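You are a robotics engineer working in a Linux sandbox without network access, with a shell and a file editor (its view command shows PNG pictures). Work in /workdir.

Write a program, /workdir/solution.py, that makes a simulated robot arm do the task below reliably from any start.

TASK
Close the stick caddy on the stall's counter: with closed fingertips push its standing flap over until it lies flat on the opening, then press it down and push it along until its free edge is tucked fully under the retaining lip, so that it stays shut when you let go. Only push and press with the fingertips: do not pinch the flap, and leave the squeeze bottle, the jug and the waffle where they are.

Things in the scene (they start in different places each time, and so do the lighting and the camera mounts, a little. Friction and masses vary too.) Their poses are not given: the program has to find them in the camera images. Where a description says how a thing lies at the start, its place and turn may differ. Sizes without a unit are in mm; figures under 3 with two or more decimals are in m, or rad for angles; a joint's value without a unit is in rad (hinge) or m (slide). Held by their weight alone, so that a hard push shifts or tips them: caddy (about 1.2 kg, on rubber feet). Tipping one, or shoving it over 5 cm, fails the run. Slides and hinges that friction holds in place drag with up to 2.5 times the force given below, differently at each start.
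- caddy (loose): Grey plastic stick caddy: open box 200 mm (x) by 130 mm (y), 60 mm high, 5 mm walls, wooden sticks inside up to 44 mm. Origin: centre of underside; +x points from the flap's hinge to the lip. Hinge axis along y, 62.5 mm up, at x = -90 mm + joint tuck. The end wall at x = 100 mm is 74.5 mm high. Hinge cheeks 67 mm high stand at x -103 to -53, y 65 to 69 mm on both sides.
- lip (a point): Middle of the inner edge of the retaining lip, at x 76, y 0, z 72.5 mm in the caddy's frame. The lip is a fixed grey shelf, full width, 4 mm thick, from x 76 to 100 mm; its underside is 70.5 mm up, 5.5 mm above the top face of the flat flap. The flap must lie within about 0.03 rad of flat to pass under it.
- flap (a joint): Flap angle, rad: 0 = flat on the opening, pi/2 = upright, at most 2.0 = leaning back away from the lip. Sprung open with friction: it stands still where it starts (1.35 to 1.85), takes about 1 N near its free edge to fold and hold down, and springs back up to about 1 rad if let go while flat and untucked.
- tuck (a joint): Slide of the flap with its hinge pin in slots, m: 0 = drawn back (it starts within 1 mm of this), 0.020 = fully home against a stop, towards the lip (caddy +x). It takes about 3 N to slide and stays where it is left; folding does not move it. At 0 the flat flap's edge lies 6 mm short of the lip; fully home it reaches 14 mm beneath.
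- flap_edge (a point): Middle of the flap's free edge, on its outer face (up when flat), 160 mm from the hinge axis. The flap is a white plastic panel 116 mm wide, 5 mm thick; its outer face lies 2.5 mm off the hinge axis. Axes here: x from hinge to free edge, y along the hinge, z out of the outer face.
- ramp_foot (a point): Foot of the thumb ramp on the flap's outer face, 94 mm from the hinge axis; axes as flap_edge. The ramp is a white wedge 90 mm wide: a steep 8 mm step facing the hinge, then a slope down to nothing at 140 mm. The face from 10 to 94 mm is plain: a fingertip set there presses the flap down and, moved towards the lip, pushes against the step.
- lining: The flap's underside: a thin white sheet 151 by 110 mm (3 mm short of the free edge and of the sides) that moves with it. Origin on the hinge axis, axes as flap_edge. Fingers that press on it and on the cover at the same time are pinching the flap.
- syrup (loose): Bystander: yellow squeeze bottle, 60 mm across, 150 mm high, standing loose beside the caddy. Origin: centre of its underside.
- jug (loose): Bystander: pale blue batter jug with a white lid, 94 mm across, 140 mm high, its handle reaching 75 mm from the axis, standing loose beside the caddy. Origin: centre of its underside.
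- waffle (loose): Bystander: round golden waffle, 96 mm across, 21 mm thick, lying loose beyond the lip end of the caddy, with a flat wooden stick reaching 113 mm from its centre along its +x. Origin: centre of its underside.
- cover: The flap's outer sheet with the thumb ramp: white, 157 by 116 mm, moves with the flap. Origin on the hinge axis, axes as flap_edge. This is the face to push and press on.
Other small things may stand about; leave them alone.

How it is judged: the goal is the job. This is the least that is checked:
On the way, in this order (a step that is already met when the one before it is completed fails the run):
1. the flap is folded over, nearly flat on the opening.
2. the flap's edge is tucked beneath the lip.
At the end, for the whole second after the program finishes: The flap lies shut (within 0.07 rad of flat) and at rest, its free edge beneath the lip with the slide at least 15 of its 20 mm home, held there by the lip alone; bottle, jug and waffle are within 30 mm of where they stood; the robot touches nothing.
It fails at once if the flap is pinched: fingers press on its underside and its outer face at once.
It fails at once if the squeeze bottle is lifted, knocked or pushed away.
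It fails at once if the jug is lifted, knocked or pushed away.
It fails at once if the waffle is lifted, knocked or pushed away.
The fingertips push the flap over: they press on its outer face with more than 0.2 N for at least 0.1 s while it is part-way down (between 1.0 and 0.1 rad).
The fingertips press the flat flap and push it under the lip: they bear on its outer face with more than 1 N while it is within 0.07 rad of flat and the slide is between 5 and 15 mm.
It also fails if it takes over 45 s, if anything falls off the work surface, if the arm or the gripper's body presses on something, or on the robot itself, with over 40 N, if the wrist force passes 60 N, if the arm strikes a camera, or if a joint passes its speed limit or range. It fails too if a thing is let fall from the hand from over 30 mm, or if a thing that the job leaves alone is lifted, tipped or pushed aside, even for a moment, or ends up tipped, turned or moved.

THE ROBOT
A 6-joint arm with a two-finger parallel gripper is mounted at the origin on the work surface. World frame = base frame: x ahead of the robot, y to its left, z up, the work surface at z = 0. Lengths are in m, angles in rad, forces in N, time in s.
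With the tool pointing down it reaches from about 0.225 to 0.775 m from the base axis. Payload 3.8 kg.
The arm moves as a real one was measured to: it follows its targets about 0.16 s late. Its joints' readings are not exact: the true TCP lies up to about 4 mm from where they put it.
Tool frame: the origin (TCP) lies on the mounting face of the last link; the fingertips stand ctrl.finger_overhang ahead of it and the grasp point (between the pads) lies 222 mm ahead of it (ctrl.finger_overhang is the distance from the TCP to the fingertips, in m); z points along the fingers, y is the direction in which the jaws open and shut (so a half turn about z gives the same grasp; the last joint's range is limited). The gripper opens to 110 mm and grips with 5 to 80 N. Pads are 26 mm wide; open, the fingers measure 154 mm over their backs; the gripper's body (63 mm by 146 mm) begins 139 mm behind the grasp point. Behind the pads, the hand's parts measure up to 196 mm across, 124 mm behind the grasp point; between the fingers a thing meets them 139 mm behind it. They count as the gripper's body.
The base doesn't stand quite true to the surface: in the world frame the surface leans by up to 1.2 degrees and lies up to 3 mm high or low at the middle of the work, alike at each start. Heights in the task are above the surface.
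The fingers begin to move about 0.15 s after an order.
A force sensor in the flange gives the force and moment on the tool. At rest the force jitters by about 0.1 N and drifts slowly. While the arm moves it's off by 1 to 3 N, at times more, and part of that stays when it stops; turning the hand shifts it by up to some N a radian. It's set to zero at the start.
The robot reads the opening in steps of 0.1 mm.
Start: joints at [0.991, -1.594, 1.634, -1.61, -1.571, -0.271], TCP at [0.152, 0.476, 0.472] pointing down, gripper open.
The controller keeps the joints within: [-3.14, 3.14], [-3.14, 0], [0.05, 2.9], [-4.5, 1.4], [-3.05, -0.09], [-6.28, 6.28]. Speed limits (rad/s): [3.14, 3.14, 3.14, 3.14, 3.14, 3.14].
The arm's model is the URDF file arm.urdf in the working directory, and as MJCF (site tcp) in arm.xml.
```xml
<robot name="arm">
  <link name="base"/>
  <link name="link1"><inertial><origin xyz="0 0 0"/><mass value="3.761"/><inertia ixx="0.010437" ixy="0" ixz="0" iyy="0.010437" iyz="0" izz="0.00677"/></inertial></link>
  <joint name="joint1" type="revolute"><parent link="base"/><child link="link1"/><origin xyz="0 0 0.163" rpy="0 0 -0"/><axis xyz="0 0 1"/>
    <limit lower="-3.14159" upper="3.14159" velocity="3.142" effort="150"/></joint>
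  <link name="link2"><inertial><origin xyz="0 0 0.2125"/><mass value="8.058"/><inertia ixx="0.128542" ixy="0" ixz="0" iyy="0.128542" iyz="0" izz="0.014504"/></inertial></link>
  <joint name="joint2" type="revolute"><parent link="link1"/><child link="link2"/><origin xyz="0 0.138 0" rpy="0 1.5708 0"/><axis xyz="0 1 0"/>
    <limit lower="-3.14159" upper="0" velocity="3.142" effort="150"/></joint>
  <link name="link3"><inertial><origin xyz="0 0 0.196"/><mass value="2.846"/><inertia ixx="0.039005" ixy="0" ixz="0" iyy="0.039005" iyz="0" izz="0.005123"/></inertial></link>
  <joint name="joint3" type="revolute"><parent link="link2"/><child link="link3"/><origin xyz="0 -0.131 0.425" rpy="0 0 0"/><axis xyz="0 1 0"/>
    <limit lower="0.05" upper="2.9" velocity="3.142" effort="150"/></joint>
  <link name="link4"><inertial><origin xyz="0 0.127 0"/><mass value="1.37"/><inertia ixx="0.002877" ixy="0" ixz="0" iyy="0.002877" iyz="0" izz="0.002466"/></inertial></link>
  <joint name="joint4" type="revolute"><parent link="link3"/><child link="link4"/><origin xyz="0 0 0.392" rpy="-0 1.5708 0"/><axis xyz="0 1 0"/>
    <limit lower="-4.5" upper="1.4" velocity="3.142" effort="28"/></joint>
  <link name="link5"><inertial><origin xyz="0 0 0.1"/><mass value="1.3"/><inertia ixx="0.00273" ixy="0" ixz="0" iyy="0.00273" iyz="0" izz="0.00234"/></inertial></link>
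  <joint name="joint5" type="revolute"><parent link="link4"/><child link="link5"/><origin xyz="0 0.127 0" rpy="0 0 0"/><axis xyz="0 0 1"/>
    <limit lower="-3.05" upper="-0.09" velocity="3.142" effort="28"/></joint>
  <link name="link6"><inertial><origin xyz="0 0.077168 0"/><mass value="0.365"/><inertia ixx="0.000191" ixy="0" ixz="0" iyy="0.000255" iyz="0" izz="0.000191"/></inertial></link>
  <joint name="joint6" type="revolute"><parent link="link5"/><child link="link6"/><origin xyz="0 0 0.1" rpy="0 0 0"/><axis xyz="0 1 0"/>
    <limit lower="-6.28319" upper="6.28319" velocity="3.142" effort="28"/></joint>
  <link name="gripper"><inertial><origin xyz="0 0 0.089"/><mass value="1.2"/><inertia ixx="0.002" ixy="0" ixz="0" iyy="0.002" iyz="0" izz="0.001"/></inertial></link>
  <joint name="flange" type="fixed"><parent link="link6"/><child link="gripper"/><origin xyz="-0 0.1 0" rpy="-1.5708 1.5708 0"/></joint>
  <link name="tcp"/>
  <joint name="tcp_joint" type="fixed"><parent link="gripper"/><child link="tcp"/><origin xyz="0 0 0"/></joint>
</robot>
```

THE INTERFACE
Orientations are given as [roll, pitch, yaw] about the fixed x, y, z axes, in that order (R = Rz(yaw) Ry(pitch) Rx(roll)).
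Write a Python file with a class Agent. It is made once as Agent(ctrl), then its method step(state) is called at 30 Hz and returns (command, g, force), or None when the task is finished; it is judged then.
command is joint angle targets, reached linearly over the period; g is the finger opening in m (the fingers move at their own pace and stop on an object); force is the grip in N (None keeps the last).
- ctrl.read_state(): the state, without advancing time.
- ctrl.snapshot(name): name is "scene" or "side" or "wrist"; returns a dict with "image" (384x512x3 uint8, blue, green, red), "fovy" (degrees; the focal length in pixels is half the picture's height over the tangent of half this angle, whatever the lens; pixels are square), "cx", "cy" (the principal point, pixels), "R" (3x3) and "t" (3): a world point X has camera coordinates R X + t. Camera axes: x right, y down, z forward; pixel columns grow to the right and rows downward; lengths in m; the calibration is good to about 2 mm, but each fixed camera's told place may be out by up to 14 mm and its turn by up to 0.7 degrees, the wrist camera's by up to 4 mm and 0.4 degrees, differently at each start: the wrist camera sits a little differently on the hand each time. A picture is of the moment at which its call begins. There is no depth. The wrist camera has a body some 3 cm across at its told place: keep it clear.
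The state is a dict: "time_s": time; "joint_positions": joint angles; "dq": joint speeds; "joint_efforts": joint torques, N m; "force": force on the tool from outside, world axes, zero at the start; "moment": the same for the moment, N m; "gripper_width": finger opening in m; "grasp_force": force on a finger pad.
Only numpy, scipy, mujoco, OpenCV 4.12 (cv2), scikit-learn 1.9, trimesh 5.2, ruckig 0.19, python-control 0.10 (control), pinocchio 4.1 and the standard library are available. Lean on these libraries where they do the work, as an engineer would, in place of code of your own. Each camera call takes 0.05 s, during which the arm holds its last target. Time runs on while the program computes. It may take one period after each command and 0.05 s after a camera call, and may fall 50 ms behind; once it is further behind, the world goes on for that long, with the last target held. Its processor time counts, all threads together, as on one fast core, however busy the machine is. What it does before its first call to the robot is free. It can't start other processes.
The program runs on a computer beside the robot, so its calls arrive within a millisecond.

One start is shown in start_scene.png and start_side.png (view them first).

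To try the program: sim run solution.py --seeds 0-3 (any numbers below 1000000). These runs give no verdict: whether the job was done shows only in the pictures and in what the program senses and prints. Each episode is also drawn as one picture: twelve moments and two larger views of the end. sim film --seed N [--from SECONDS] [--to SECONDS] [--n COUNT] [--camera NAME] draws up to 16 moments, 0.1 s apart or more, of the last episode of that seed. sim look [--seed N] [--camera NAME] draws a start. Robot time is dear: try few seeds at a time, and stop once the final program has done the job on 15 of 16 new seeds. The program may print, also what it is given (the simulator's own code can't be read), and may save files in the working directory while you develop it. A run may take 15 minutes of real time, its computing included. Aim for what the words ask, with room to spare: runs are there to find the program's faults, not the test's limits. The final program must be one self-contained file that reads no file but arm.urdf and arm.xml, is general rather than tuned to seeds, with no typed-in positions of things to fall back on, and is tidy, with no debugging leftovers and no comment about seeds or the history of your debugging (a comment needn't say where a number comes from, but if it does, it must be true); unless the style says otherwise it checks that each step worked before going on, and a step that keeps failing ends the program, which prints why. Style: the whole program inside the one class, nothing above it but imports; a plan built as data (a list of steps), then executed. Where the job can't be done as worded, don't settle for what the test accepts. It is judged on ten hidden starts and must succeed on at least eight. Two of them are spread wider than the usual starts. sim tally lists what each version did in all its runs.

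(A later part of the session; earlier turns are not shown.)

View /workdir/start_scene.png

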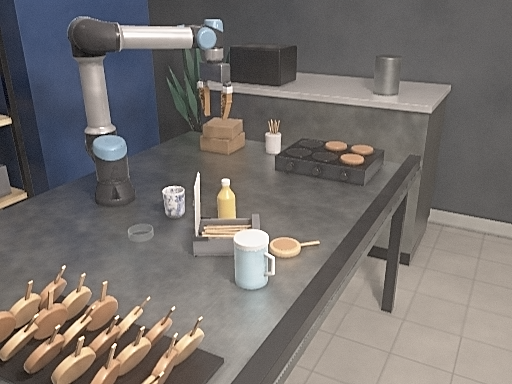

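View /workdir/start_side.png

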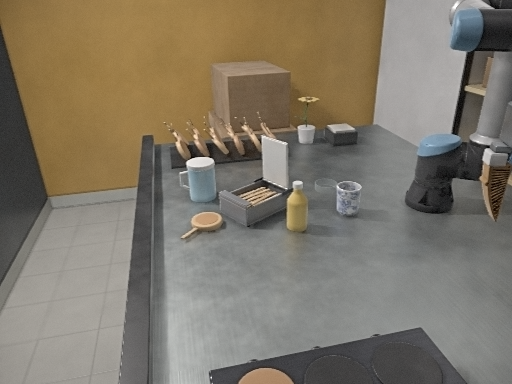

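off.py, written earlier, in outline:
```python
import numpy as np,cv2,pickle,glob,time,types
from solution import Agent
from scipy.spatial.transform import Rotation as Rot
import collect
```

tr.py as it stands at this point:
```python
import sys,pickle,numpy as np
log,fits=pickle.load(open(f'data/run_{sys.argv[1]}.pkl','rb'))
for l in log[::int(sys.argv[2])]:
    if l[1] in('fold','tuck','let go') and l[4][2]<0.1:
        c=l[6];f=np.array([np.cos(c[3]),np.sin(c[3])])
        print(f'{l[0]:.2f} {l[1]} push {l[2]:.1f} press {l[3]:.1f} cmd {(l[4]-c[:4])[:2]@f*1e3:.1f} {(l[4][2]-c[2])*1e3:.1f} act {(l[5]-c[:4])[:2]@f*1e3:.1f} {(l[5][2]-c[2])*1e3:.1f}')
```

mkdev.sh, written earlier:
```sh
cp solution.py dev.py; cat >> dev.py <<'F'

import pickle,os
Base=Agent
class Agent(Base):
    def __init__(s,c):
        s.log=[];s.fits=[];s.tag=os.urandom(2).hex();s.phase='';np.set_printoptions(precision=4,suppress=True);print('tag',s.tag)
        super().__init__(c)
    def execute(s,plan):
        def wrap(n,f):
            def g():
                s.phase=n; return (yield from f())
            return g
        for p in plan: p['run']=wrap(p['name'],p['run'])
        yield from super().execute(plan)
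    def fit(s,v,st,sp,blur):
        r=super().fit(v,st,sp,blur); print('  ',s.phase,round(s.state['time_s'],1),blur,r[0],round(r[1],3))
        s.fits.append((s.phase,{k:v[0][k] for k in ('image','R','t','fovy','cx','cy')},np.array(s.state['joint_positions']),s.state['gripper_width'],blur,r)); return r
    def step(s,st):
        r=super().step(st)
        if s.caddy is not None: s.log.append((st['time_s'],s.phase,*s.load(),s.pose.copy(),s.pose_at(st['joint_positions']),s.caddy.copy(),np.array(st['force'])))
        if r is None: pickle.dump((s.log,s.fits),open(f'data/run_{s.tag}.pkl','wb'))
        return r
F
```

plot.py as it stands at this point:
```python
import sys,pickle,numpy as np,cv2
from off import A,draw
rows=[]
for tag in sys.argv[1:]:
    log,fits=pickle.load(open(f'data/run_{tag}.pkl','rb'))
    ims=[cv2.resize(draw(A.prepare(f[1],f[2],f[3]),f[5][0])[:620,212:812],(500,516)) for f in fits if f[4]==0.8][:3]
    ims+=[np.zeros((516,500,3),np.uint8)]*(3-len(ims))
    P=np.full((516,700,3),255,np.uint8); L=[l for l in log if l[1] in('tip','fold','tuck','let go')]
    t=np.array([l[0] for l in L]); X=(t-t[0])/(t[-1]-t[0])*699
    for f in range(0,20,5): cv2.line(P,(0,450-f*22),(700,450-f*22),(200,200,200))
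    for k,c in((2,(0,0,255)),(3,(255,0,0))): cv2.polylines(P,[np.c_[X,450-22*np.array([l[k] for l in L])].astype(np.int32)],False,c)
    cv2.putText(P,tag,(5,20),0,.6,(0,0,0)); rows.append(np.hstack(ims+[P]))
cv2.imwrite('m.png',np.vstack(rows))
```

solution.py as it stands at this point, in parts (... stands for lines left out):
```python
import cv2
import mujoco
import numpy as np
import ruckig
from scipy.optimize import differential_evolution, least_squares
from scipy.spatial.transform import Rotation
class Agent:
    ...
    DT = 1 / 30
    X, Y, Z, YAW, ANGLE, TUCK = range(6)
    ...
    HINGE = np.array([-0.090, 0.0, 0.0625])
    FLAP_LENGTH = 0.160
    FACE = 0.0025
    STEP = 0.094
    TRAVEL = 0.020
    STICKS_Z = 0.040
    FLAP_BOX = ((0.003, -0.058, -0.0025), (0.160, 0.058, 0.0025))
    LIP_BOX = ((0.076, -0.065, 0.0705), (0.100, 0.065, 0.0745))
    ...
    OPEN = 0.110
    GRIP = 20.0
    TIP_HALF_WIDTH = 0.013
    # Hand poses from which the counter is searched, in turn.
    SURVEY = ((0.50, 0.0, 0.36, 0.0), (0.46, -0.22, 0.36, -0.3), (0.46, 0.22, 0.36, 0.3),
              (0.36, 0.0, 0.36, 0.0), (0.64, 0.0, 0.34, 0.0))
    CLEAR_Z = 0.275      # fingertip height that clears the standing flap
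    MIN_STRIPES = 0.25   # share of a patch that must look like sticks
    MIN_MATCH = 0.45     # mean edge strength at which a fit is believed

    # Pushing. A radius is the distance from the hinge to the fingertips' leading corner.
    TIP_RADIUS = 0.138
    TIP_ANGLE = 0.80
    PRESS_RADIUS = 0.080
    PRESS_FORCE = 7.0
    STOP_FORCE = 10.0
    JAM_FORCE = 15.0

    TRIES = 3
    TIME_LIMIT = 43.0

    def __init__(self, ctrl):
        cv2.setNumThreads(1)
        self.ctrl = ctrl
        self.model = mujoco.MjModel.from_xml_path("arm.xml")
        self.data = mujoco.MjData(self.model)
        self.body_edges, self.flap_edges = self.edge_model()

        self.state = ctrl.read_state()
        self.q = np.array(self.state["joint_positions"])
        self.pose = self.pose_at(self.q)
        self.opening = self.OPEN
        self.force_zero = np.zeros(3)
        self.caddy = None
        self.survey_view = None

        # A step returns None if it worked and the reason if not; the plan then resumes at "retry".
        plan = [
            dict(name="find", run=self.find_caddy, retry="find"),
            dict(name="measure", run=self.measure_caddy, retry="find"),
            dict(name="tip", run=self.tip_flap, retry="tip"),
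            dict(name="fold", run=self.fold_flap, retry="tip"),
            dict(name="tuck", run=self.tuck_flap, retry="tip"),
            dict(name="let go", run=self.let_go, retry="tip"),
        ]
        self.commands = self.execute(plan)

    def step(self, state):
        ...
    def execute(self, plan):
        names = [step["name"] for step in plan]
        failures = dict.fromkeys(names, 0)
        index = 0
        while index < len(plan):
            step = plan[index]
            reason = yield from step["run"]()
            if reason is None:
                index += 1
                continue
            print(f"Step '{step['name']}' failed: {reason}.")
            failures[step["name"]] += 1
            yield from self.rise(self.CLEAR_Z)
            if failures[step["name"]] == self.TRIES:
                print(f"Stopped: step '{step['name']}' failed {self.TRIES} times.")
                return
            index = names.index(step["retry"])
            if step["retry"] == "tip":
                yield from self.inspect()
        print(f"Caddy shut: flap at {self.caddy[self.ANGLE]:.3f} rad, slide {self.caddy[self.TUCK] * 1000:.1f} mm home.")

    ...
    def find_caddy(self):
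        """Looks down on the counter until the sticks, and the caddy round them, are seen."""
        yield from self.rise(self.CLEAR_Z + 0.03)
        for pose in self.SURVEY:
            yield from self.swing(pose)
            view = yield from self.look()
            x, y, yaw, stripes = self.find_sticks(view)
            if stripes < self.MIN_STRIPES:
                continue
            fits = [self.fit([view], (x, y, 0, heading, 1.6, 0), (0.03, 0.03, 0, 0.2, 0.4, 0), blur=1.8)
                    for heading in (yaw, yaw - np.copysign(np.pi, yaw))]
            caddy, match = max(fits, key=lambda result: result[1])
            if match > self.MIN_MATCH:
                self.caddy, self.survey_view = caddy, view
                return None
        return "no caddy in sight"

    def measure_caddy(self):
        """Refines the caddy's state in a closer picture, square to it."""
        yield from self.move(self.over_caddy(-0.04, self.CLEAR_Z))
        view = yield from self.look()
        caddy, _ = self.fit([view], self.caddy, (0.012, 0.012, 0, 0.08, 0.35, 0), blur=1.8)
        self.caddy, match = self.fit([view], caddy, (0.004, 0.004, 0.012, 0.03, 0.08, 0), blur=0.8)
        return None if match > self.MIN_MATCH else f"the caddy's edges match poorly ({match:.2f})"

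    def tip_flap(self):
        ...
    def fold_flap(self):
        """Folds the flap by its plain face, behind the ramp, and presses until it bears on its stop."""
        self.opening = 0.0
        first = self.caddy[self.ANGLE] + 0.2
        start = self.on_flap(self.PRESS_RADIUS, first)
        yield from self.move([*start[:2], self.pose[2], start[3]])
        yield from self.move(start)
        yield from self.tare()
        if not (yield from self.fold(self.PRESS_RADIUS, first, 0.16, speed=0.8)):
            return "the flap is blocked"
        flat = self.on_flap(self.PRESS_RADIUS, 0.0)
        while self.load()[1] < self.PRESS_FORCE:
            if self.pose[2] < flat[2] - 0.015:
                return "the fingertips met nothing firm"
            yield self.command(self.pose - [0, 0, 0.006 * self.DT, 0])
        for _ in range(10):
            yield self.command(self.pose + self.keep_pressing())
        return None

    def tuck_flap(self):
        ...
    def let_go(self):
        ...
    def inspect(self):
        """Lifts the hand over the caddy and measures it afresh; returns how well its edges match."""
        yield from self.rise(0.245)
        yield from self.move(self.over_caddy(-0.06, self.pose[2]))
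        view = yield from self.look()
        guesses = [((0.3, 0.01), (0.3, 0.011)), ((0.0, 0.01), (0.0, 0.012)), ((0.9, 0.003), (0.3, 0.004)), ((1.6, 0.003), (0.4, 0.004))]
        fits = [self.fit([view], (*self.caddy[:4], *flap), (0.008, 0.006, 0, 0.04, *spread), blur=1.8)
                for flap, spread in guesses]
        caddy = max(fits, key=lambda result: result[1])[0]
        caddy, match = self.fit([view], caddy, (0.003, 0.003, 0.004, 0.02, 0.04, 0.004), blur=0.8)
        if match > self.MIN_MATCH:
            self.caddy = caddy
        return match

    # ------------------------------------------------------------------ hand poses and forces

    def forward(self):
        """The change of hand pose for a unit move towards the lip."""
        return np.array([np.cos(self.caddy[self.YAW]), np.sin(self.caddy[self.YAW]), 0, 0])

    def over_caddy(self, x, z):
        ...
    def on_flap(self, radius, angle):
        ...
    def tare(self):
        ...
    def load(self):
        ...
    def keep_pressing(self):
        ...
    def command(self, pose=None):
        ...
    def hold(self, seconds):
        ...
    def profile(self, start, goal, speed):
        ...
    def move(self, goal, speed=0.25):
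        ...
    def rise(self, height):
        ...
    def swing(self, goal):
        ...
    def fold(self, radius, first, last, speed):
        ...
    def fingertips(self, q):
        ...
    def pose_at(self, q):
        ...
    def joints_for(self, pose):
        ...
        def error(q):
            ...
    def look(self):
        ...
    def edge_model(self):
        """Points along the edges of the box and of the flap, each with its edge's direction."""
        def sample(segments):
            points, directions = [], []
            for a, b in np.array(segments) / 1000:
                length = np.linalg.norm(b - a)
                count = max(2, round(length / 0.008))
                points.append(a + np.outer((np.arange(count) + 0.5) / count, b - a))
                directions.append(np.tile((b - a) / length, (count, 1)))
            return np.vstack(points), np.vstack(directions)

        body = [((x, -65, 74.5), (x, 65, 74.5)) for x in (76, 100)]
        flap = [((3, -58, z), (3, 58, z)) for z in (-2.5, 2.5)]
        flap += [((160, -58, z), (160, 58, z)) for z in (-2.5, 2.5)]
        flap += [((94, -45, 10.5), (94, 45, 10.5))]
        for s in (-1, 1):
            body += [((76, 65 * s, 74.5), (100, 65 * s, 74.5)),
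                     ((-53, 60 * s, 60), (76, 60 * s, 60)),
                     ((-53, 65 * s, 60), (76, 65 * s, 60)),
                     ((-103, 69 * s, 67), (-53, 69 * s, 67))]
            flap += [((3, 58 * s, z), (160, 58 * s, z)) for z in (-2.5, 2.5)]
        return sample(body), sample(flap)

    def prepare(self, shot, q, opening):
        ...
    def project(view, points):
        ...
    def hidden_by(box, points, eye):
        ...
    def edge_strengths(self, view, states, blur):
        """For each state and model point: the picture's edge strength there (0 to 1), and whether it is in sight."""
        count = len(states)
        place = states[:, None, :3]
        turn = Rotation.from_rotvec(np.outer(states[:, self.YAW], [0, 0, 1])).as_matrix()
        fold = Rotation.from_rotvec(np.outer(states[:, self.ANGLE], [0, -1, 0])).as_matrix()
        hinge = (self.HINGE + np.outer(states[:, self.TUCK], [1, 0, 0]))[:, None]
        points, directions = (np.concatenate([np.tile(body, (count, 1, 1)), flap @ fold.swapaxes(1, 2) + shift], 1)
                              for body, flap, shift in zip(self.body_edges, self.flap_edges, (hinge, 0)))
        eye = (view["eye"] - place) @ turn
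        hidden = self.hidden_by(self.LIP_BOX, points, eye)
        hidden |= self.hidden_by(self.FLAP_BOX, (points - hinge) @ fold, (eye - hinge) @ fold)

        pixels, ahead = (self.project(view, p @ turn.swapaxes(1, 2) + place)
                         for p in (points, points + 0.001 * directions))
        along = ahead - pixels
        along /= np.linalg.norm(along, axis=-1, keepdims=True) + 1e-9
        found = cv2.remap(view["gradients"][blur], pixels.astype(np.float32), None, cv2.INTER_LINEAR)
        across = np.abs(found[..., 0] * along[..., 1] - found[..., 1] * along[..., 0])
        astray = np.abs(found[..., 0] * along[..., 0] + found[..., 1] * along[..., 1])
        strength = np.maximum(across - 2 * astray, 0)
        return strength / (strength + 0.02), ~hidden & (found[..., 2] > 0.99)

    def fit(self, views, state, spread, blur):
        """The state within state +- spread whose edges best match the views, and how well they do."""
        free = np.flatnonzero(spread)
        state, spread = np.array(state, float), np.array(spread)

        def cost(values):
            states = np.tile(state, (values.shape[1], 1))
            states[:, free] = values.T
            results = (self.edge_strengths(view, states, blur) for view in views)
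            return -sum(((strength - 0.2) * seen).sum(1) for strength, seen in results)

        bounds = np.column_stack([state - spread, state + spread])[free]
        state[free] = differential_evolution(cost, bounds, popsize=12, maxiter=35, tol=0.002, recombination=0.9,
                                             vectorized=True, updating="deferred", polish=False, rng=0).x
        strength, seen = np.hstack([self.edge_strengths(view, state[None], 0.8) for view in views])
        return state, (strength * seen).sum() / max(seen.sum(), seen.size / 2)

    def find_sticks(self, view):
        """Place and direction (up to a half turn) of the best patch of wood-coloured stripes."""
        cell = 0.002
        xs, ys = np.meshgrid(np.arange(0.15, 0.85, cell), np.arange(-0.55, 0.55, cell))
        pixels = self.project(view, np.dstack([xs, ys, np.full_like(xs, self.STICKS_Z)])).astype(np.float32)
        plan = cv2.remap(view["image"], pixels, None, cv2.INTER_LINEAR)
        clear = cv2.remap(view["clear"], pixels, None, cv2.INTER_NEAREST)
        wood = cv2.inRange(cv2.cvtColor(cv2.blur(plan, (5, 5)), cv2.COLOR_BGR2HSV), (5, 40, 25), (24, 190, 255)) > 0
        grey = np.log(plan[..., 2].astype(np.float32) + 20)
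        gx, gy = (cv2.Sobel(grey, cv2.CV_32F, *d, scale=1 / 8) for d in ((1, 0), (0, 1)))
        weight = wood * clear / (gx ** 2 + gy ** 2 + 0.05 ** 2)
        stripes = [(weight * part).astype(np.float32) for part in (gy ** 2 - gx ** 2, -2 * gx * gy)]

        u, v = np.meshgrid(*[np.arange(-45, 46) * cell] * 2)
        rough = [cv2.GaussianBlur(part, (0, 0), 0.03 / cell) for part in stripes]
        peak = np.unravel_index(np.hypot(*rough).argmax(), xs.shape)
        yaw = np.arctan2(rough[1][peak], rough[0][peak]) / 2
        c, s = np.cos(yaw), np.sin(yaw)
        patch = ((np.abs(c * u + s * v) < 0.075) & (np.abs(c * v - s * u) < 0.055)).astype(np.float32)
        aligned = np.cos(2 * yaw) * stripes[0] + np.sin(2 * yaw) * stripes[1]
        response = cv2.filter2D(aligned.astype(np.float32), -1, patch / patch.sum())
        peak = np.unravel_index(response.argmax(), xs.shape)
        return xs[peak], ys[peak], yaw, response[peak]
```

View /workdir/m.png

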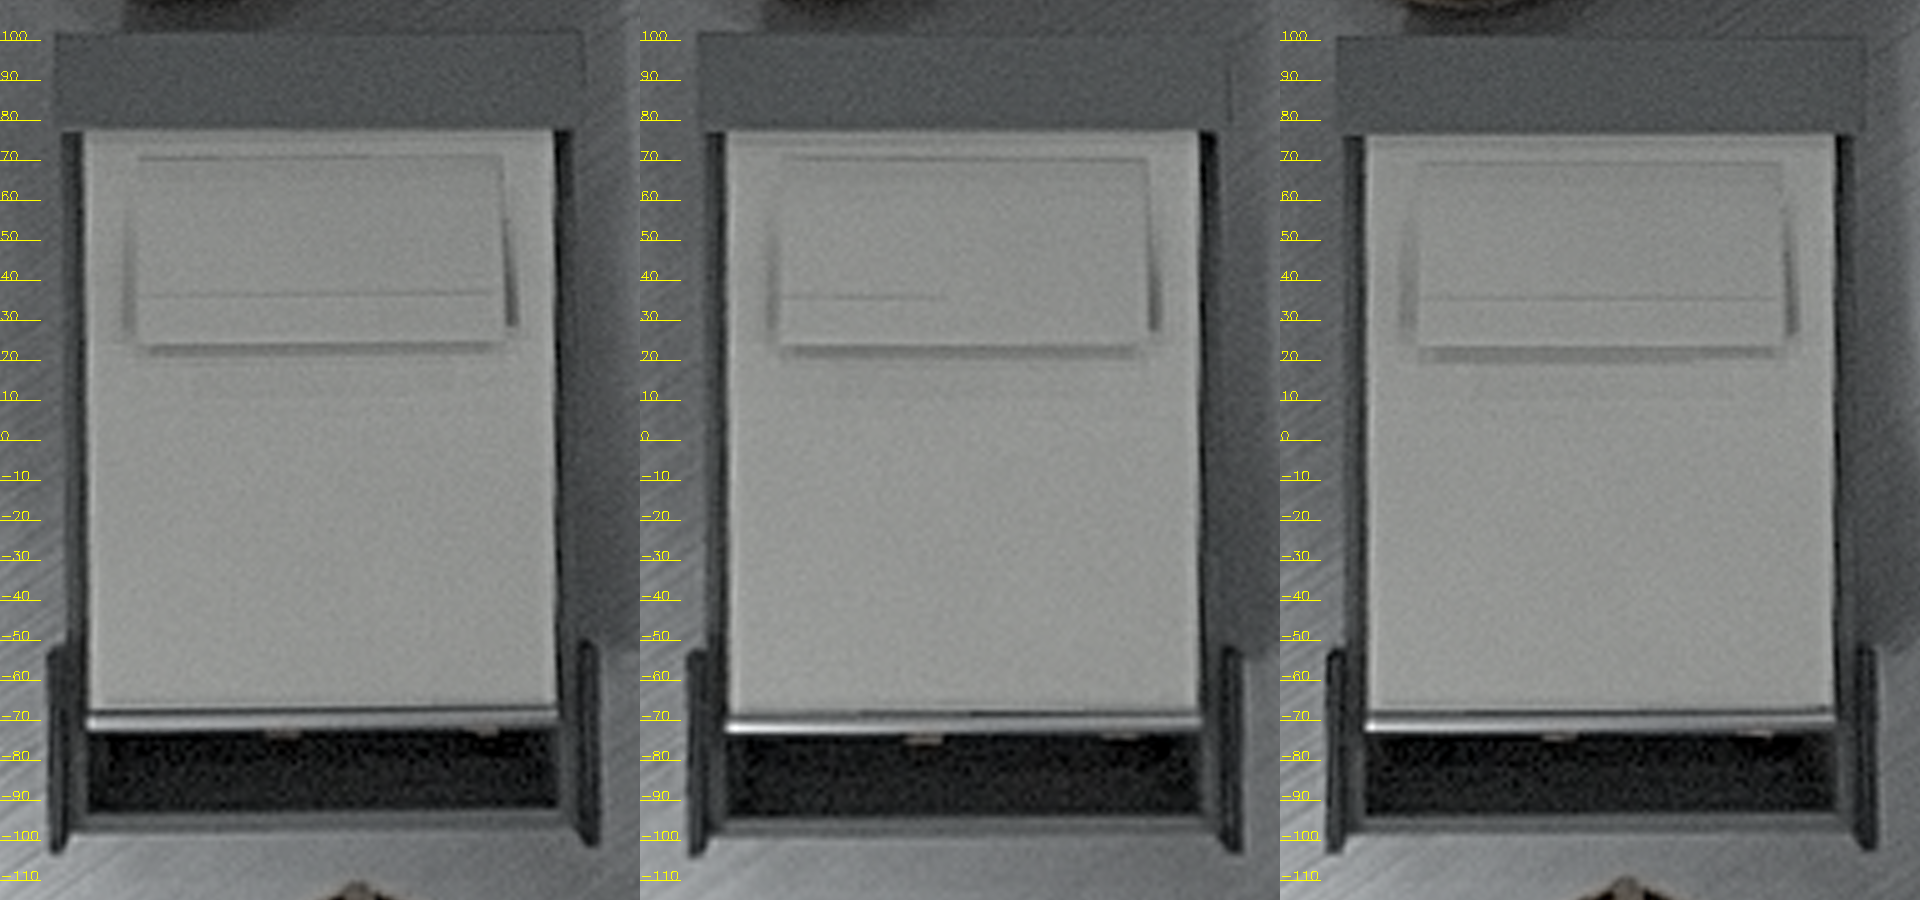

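```bash
cd /workdir; python - <<'E'
s=open('solution.py').read()
def rep(a,b):
    global s
    assert s.count(a)==1,a
    s=s.replace(a,b)
def between(a,b,new):
    global s
    i=s.index(a);j=s.index(b,i); s=s[:i]+new+s[j:]
rep("""        flap += [((94, -45, 10.5), (94, 45, 10.5))]
""","""        flap += [((-2.5, -58, 0), (-2.5, 58, 0)), ((94, -45, 10.5), (94, 45, 10.5))]  # hinge pin, ramp's step
""")
rep("""        hidden |= self.hidden_by(self.FLAP_BOX, (points - hinge) @ fold, (eye - hinge) @ fold)
""","""        hidden |= self.hidden_by(self.FLAP_BOX, (points - hinge) @ fold, (eye - hinge) @ fold)
        # Close to the lip, the flap's edge can't be told from the lip's own.
        flap = np.s_[:, len(self.body_edges[0]):]
        hidden[flap] |= (points[flap][..., 0] > 0.070) & (points[flap][..., 2] < 0.090)
""")
between("    PRESS_FORCE =","\n    TRIES","""    PRESS_FORCE = 15.0   # also keeps the caddy from sliding while the flap is pushed along
    STOP_RISE = 1.3      # rise of the push, over the slide's drag, that marks its stop
    JAM_FORCE = 14.0
""")
rep("        self.survey_view = None\n","")
rep("self.caddy, self.survey_view = caddy, view","self.caddy = caddy")
rep("        self.caddy = None\n","        self.caddy = None\n        self.failures = {}\n")
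rep("        failures = dict.fromkeys(names, 0)\n","        self.failures = dict.fromkeys(names, 0)\n")
s=s.replace(' failures[step["name"]]',' self.failures[step["name"]]')
between("        if not (yield from self.fold(self.PRESS_RADIUS","    # ------------------------------------------------------------------ hand poses",'''        if not (yield from self.fold(self.PRESS_RADIUS, first, 0.18, speed=0.8)):
            return "the flap is blocked"
        flat = self.on_flap(self.PRESS_RADIUS, 0.0)
        while (press := self.load()[1]) < self.PRESS_FORCE - 2:
            if self.pose[2] < flat[2] - 0.018:
                return "the fingertips met nothing firm"
            yield self.command(self.pose + (self.keep_pressing() if press > 5 else [0, 0, -0.008 * self.DT, 0]))
        for _ in range(10):
            yield self.command(self.pose + self.keep_pressing())
        if self.pose[2] > flat[2] + 0.010:
            return "the flap stopped short of flat"
        return None

    def tuck_flap(self):
        """Keeps the flap pressed down and pushes it towards the lip until the slide stops.

        Fingertips that grip the face take the flap home in the slide's own travel; if they slip, they
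        first run up to the ramp's step. Once a check has found the flap short of home, they go all the way.
        """
        origin = self.pose_at(self.state["joint_positions"])
        travel = self.TRAVEL - self.caddy[self.TUCK]
        furthest = travel + self.STEP - self.PRESS_RADIUS + 0.005
        trust_rise = self.failures["let go"] == 0
        pushes, drags = [], []
        while True:
            yield self.command(self.pose + self.forward() * 0.008 * self.DT + self.keep_pressing())
            gone = (self.pose_at(self.state["joint_positions"]) - origin) @ self.forward()
            pushes.append(self.load()[0])
            push = np.mean(pushes[-4:])
            if gone < travel - 0.004:
                drags.append(push)
                if push > self.JAM_FORCE:
                    return f"the flap jammed {(travel - gone) * 1000:.0f} mm short of home"
            elif gone > furthest or push > self.JAM_FORCE:
                return None
            elif trust_rise and drags and gone > travel - 0.002 and push > np.median(drags[-30:]) + self.STOP_RISE:
                return None

    def let_go(self):
        """Lifts the fingertips clear and checks that the flap stays shut."""
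        yield from self.hold(0.15)
        yield from self.move(self.pose + [0, 0, 0.006, 0], speed=0.03)
        match = yield from self.inspect()
        angle, tuck = self.caddy[[self.ANGLE, self.TUCK]]
        if match < self.MIN_MATCH or angle > 0.1 or tuck < self.TRAVEL - 0.003:
            return f"the flap is not seen shut ({angle:.2f} rad, slide {tuck * 1000:.1f} mm, match {match:.2f})"
        return None

    def inspect(self):
        """Lifts the hand over the caddy and measures it afresh; returns how well its edges match."""
        yield from self.rise(self.caddy[self.Z] + 0.245)
        yield from self.move([*self.over_caddy(-0.06, 0)[:2], self.pose[2], self.caddy[self.YAW]])
        view = yield from self.look()
        caddy, match = self.reassess(view)
        if match > self.MIN_MATCH:
            self.caddy = caddy
        return match

''')
rep('''    def find_sticks(''','''    def reassess(self, view):
        """Fits the caddy near its known place, trying the flap in each of its postures."""
        fits = [self.fit(view, (*self.caddy[:4], *flap), (0.012, 0.006, 0, 0.04, *spread), blur=1.8)
                for flap, spread in self.POSTURES]
        caddy = max(fits, key=lambda result: result[1])[0]
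        return self.fit(view, caddy, (0.003, 0.003, 0.005, 0.02, 0.04, 0.005), blur=0.8)

    def find_sticks(''')
rep("\n    # Pushing.","""    # The flap shut, leaning and standing: (angle, tuck) and the spread searched about them.
    POSTURES = (((0.03, 0.014), (0, 0.009)), ((0.75, 0.002), (0.45, 0.003)), ((1.6, 0.002), (0.4, 0.003)))

    # Pushing.""")
s=s.replace("self.fit([view],","self.fit(view,")
rep("def fit(self, views,","def fit(self, view,"); rep("best match the views","best match the view")
rep("""            results = (self.edge_strengths(view, states, blur) for view in views)
            return -sum(((strength - 0.2) * seen).sum(1) for strength, seen in results)
""","""            strength, seen = self.edge_strengths(view, states, blur)
            return -((strength - 0.2) * seen).sum(1)
""")
rep("np.hstack([self.edge_strengths(view, state[None], 0.8) for view in views])","self.edge_strengths(view, state[None], 0.8)")
open('solution.py','w').write(s)
E
sed -i 's/v\[0\]\[k\]/v[k]/' mkdev.sh
cat > re_.py <<'E'
import sys,pickle,numpy as np,time
from off import A
np.set_printoptions(precision=4,suppress=True)
for tag in sys.argv[1:]:
  log,fits=pickle.load(open(f'data/run_{tag}.pkl','rb'))
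  for f in [f for f in fits if f[4]==0.8][1:]:
    v=A.prepare(f[1],f[2],f[3]); A.caddy=f[5][0]; t=time.process_time(); print(tag,f[0],*A.reassess(v),time.process_time()-t)
E
OMP_NUM_THREADS=1 python re_.py 6fe4
```

```text
6fe4 tip [ 0.5915 -0.0864 -0.0007 -0.5565  1.0295  0.0004] 0.64386441187219 0.7216146330000001
6fe4 let go [ 0.594  -0.0861 -0.0021 -0.5652  0.018   0.0194] 0.7937573716631453 0.5492831090000001
6fe4 let go [ 0.5939 -0.086  -0.0025 -0.5683  0.0175  0.0195] 0.7844018301915731 0.6479316299999998
6fe4 let go [ 0.596  -0.0884  0.0011 -0.5666  0.0187  0.0195] 0.7855146407169115 0.540062812
6fe4 let go [ 0.5962 -0.0875 -0.0032 -0.5677  0.0392  0.0192] 0.7930954730781828 0.5835686149999999
```

```bash
cd /workdir; sh mkdev.sh; sim run dev.py --seeds 1-4 | tee out.txt | grep -v ' 1\.8 \['; T=$(grep tag out.txt | awk '{print $2}'); python plot.py $T; for t in $T; do echo; python tr.py $t 8 | tail -22; done
```

View /workdir/m.png

```text
seed 1: ran (24.99 s, 1.86 s of it while the program computed)
  peaks (forces smoothed over 0.04 s; joint_speed as a share of its limit): {'wrist_N': 19.9, 'joint_speed': 0.35}
  printed:
    tag c557
       measure 4.2 0.8 [0.5008 0.1152 0.001  0.555  1.5275 0.    ] 0.685
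       tip 10.5 0.8 [0.5003 0.1151 0.0027 0.5554 1.0462 0.0009] 0.583
       let go 23.0 0.8 [0.5005 0.1158 0.0013 0.5516 0.0413 0.0196] 0.782
    Caddy shut: flap at 0.041 rad, slide 19.6 mm home.
seed 2: ran (25.07 s, 2.1 s of it while the program computed)
  peaks (forces smoothed over 0.04 s; joint_speed as a share of its limit): {'wrist_N': 19.44, 'joint_speed': 0.43}
  printed:
    tag 7d47
       measure 4.1 0.8 [ 0.5393  0.0414 -0.0047 -0.4717  1.6552  0.    ] 0.708
       tip 10.8 0.8 [ 0.5385  0.0418 -0.0006 -0.4794  1.0297 -0.0002] 0.564
       let go 23.1 0.8 [ 0.5389  0.042  -0.0002 -0.4757  0.0102  0.0195] 0.797
    Caddy shut: flap at 0.010 rad, slide 19.5 mm home.
seed 3: ran (25.26 s, 1.93 s of it while the program computed)
  peaks (forces smoothed over 0.04 s; joint_speed as a share of its limit): {'wrist_N': 18.55, 'joint_speed': 0.35}
  printed:
    tag b450
       measure 4.3 0.8 [ 0.4964 -0.1667 -0.001   0.1156  1.4098  0.    ] 0.695
       tip 10.6 0.8 [ 0.4968 -0.1666 -0.0004  0.1134  1.028  -0.0005] 0.687
       let go 23.3 0.8 [ 0.497  -0.1663 -0.0026  0.1187  0.0466  0.019 ] 0.771
    Caddy shut: flap at 0.047 rad, slide 19.0 mm home.
seed 4: ran (25.12 s, 1.95 s of it while the program computed)
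  peaks (forces smoothed over 0.04 s; joint_speed as a share of its limit): {'wrist_N': 19.38, 'joint_speed': 0.39}
  printed:
    tag 561d
       measure 4.1 0.8 [ 0.5864  0.0022 -0.003  -0.4779  1.6592  0.    ] 0.681
       tip 10.8 0.8 [ 0.587   0.0025 -0.0003 -0.4891  0.9985 -0.0001] 0.612
       let go 23.1 0.8 [ 0.5871  0.0025 -0.0032 -0.4853  0.0209  0.0196] 0.806
    Caddy shut: flap at 0.021 rad, slide 19.6 mm home.
seed 1 drawn, picture: /workdir/pics/film_12_1.png
seed 2 drawn, picture: /workdir/pics/film_12_2.png
seed 3 drawn, picture: /workdir/pics/film_12_3.png
seed 4 drawn, picture: /workdir/pics/film_12_4.png
4 run

15.44 fold push -1.0 press 1.8 cmd -23.9 72.3 act -23.7 74.0
15.71 fold push -0.7 press 1.2 cmd -23.9 70.2 act -23.6 71.9
15.97 fold push -0.9 press 1.5 cmd -23.9 68.1 act -23.6 69.8
16.24 fold push -1.1 press 1.8 cmd -23.9 65.9 act -23.6 67.7
16.51 fold push -0.6 press 3.9 cmd -23.9 63.8 act -23.5 65.6
16.77 fold push 0.8 press 10.1 cmd -23.9 63.1 act -23.4 64.3
17.04 fold push 1.8 press 12.3 cmd -23.9 62.7 act -23.3 63.8
17.31 fold push 1.8 press 13.5 cmd -23.9 62.6 act -23.3 63.6
17.57 tuck push 2.3 press 14.2 cmd -23.1 62.4 act -23.3 63.4
17.84 tuck push 3.5 press 14.9 cmd -21.0 62.4 act -22.0 63.3
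18.11 tuck push 3.6 press 14.9 cmd -18.8 62.4 act -19.9 63.3
18.38 tuck push 3.9 press 15.2 cmd -16.7 62.4 act -17.7 63.3
18.64 tuck push 3.9 press 15.0 cmd -14.6 62.4 act -15.6 63.3
18.91 tuck push 3.9 press 14.8 cmd -12.4 62.4 act -13.5 63.3
19.18 tuck push 4.3 press 15.2 cmd -10.3 62.4 act -11.3 63.4
19.44 tuck push 3.7 press 14.9 cmd -8.2 62.4 act -9.2 63.4
19.71 tuck push 4.3 press 15.3 cmd -6.0 62.4 act -7.0 63.4
19.98 tuck push 4.2 press 15.1 cmd -3.9 62.4 act -4.9 63.4
20.24 let go push 7.8 press 15.6 cmd -2.0 62.4 act -3.1 63.3
20.51 let go push 10.5 press 16.2 cmd -2.0 63.1 act -2.4 63.1
20.77 let go push 5.6 press 7.0 cmd -2.0 67.7 act -2.3 65.0
21.04 let go push 0.8 press 0.2 cmd -2.0 68.8 act -2.0 68.1

15.64 fold push 0.2 press 2.0 cmd -24.9 74.2 act -24.8 75.8
15.91 fold push -0.1 press 1.9 cmd -24.9 72.1 act -24.7 73.8
16.18 fold push -0.4 press 2.0 cmd -24.9 69.9 act -24.7 71.7
16.44 fold push -0.9 press 1.8 cmd -24.9 67.8 act -24.7 69.6
16.71 fold push 0.6 press 7.8 cmd -24.9 66.4 act -24.5 67.7
16.98 fold push 1.8 press 11.5 cmd -24.9 65.8 act -24.4 67.0
17.24 fold push 2.6 press 13.1 cmd -24.9 65.6 act -24.4 66.7
17.51 fold push 2.7 press 13.8 cmd -24.9 65.4 act -24.4 66.5
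17.77 tuck push 3.4 press 14.4 cmd -23.0 65.3 act -23.9 66.4
18.04 tuck push 3.5 press 14.8 cmd -20.9 65.3 act -21.9 66.3
18.31 tuck push 3.6 press 15.1 cmd -18.8 65.3 act -19.7 66.3
18.57 tuck push 3.9 press 14.4 cmd -16.6 65.3 act -17.6 66.3
18.84 tuck push 3.5 press 14.6 cmd -14.5 65.3 act -15.5 66.3
19.11 tuck push 3.6 press 14.9 cmd -12.4 65.2 act -13.3 66.3
19.38 tuck push 3.7 press 14.6 cmd -10.2 65.2 act -11.2 66.2
19.64 tuck push 3.7 press 14.7 cmd -8.1 65.2 act -9.0 66.2
19.91 tuck push 3.8 press 14.6 cmd -6.0 65.1 act -6.9 66.2
20.18 tuck push 5.4 press 15.0 cmd -3.8 65.1 act -4.8 66.2
20.44 let go push 9.8 press 16.6 cmd -3.6 65.3 act -3.9 65.9
20.71 let go push 7.0 press 10.6 cmd -3.6 69.4 act -3.9 66.9
20.98 let go push 0.5 press 0.5 cmd -3.6 71.1 act -3.6 70.4
21.24 let go push 0.8 press -1.8 cmd -3.6 91.9 act -3.7 73.3

15.74 fold push -1.5 press 1.6 cmd -25.2 71.3 act -25.0 73.0
16.01 fold push -1.3 press 1.8 cmd -25.2 69.1 act -25.0 70.8
16.27 fold push -1.1 press 2.0 cmd -25.2 67.0 act -25.0 68.7
16.54 fold push -0.9 press 2.0 cmd -25.2 64.9 act -25.0 66.6
16.81 fold push -0.5 press 4.3 cmd -25.2 62.7 act -24.9 64.6
17.07 fold push 0.8 press 10.6 cmd -25.2 62.1 act -24.8 63.3
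17.34 fold push 1.3 press 12.8 cmd -25.2 61.7 act -24.7 62.8
17.61 fold push 1.6 press 13.8 cmd -25.2 61.6 act -24.7 62.6
17.88 tuck push 2.9 press 14.5 cmd -23.9 61.5 act -24.6 62.4
18.14 tuck push 3.7 press 14.7 cmd -21.8 61.5 act -22.9 62.3
18.41 tuck push 3.8 press 15.0 cmd -19.6 61.4 act -20.8 62.3
18.68 tuck push 3.9 press 14.6 cmd -17.5 61.4 act -18.7 62.3
18.94 tuck push 3.7 press 15.1 cmd -15.4 61.4 act -16.5 62.3
19.21 tuck push 3.8 press 14.9 cmd -13.2 61.4 act -14.4 62.3
19.48 tuck push 3.9 press 15.1 cmd -11.1 61.4 act -12.2 62.3
19.74 tuck push 3.8 press 15.2 cmd -9.0 61.4 act -10.1 62.3
20.01 tuck push 3.9 press 15.2 cmd -6.8 61.4 act -8.0 62.4
20.27 tuck push 4.3 press 15.0 cmd -4.7 61.4 act -5.8 62.4
20.54 let go push 7.6 press 15.6 cmd -3.4 61.4 act -4.1 62.2
20.81 let go push 8.6 press 14.9 cmd -3.4 63.1 act -3.7 62.3
21.07 let go push 1.9 press 2.3 cmd -3.4 67.2 act -3.4 65.0
21.34 let go push 0.3 press -0.1 cmd -3.4 73.1 act -3.4 67.4

15.52 fold push 0.3 press 1.3 cmd -24.8 73.9 act -24.8 75.6
15.78 fold push -0.2 press 1.9 cmd -24.8 71.8 act -24.7 73.5
16.05 fold push -0.2 press 1.5 cmd -24.8 69.7 act -24.7 71.4
16.32 fold push -0.6 press 1.6 cmd -24.8 67.5 act -24.6 69.3
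16.58 fold push 0.1 press 5.9 cmd -24.8 65.7 act -24.5 67.4
16.85 fold push 1.9 press 10.8 cmd -24.8 65.1 act -24.4 66.4
17.12 fold push 3.0 press 12.7 cmd -24.8 64.8 act -24.4 65.9
17.38 fold push 3.2 press 13.7 cmd -24.8 64.6 act -24.3 65.7
17.65 tuck push 3.7 press 14.1 cmd -23.8 64.5 act -24.3 65.6
17.92 tuck push 5.5 press 14.9 cmd -21.6 64.5 act -22.9 65.5
18.18 tuck push 5.4 press 14.9 cmd -19.5 64.5 act -20.7 65.5
18.45 tuck push 5.8 press 14.8 cmd -17.4 64.4 act -18.6 65.4
18.72 tuck push 5.8 press 14.7 cmd -15.2 64.4 act -16.5 65.4
18.98 tuck push 5.5 press 14.9 cmd -13.1 64.4 act -14.3 65.4
19.25 tuck push 5.8 press 14.8 cmd -11.0 64.4 act -12.2 65.4
19.52 tuck push 5.6 press 15.0 cmd -8.8 64.3 act -10.0 65.4
19.78 tuck push 6.1 press 14.9 cmd -6.7 64.3 act -7.9 65.4
20.05 tuck push 5.5 press 14.7 cmd -4.6 64.3 act -5.8 65.4
20.32 let go push 8.6 press 15.7 cmd -2.7 64.3 act -4.0 65.2
20.58 let go push 10.5 press 16.0 cmd -2.7 65.0 act -3.1 65.1
20.85 let go push 4.7 press 6.8 cmd -2.7 69.6 act -2.9 67.0
21.12 let go push 1.0 press 0.4 cmd -2.7 70.7 act -2.7 70.0
```

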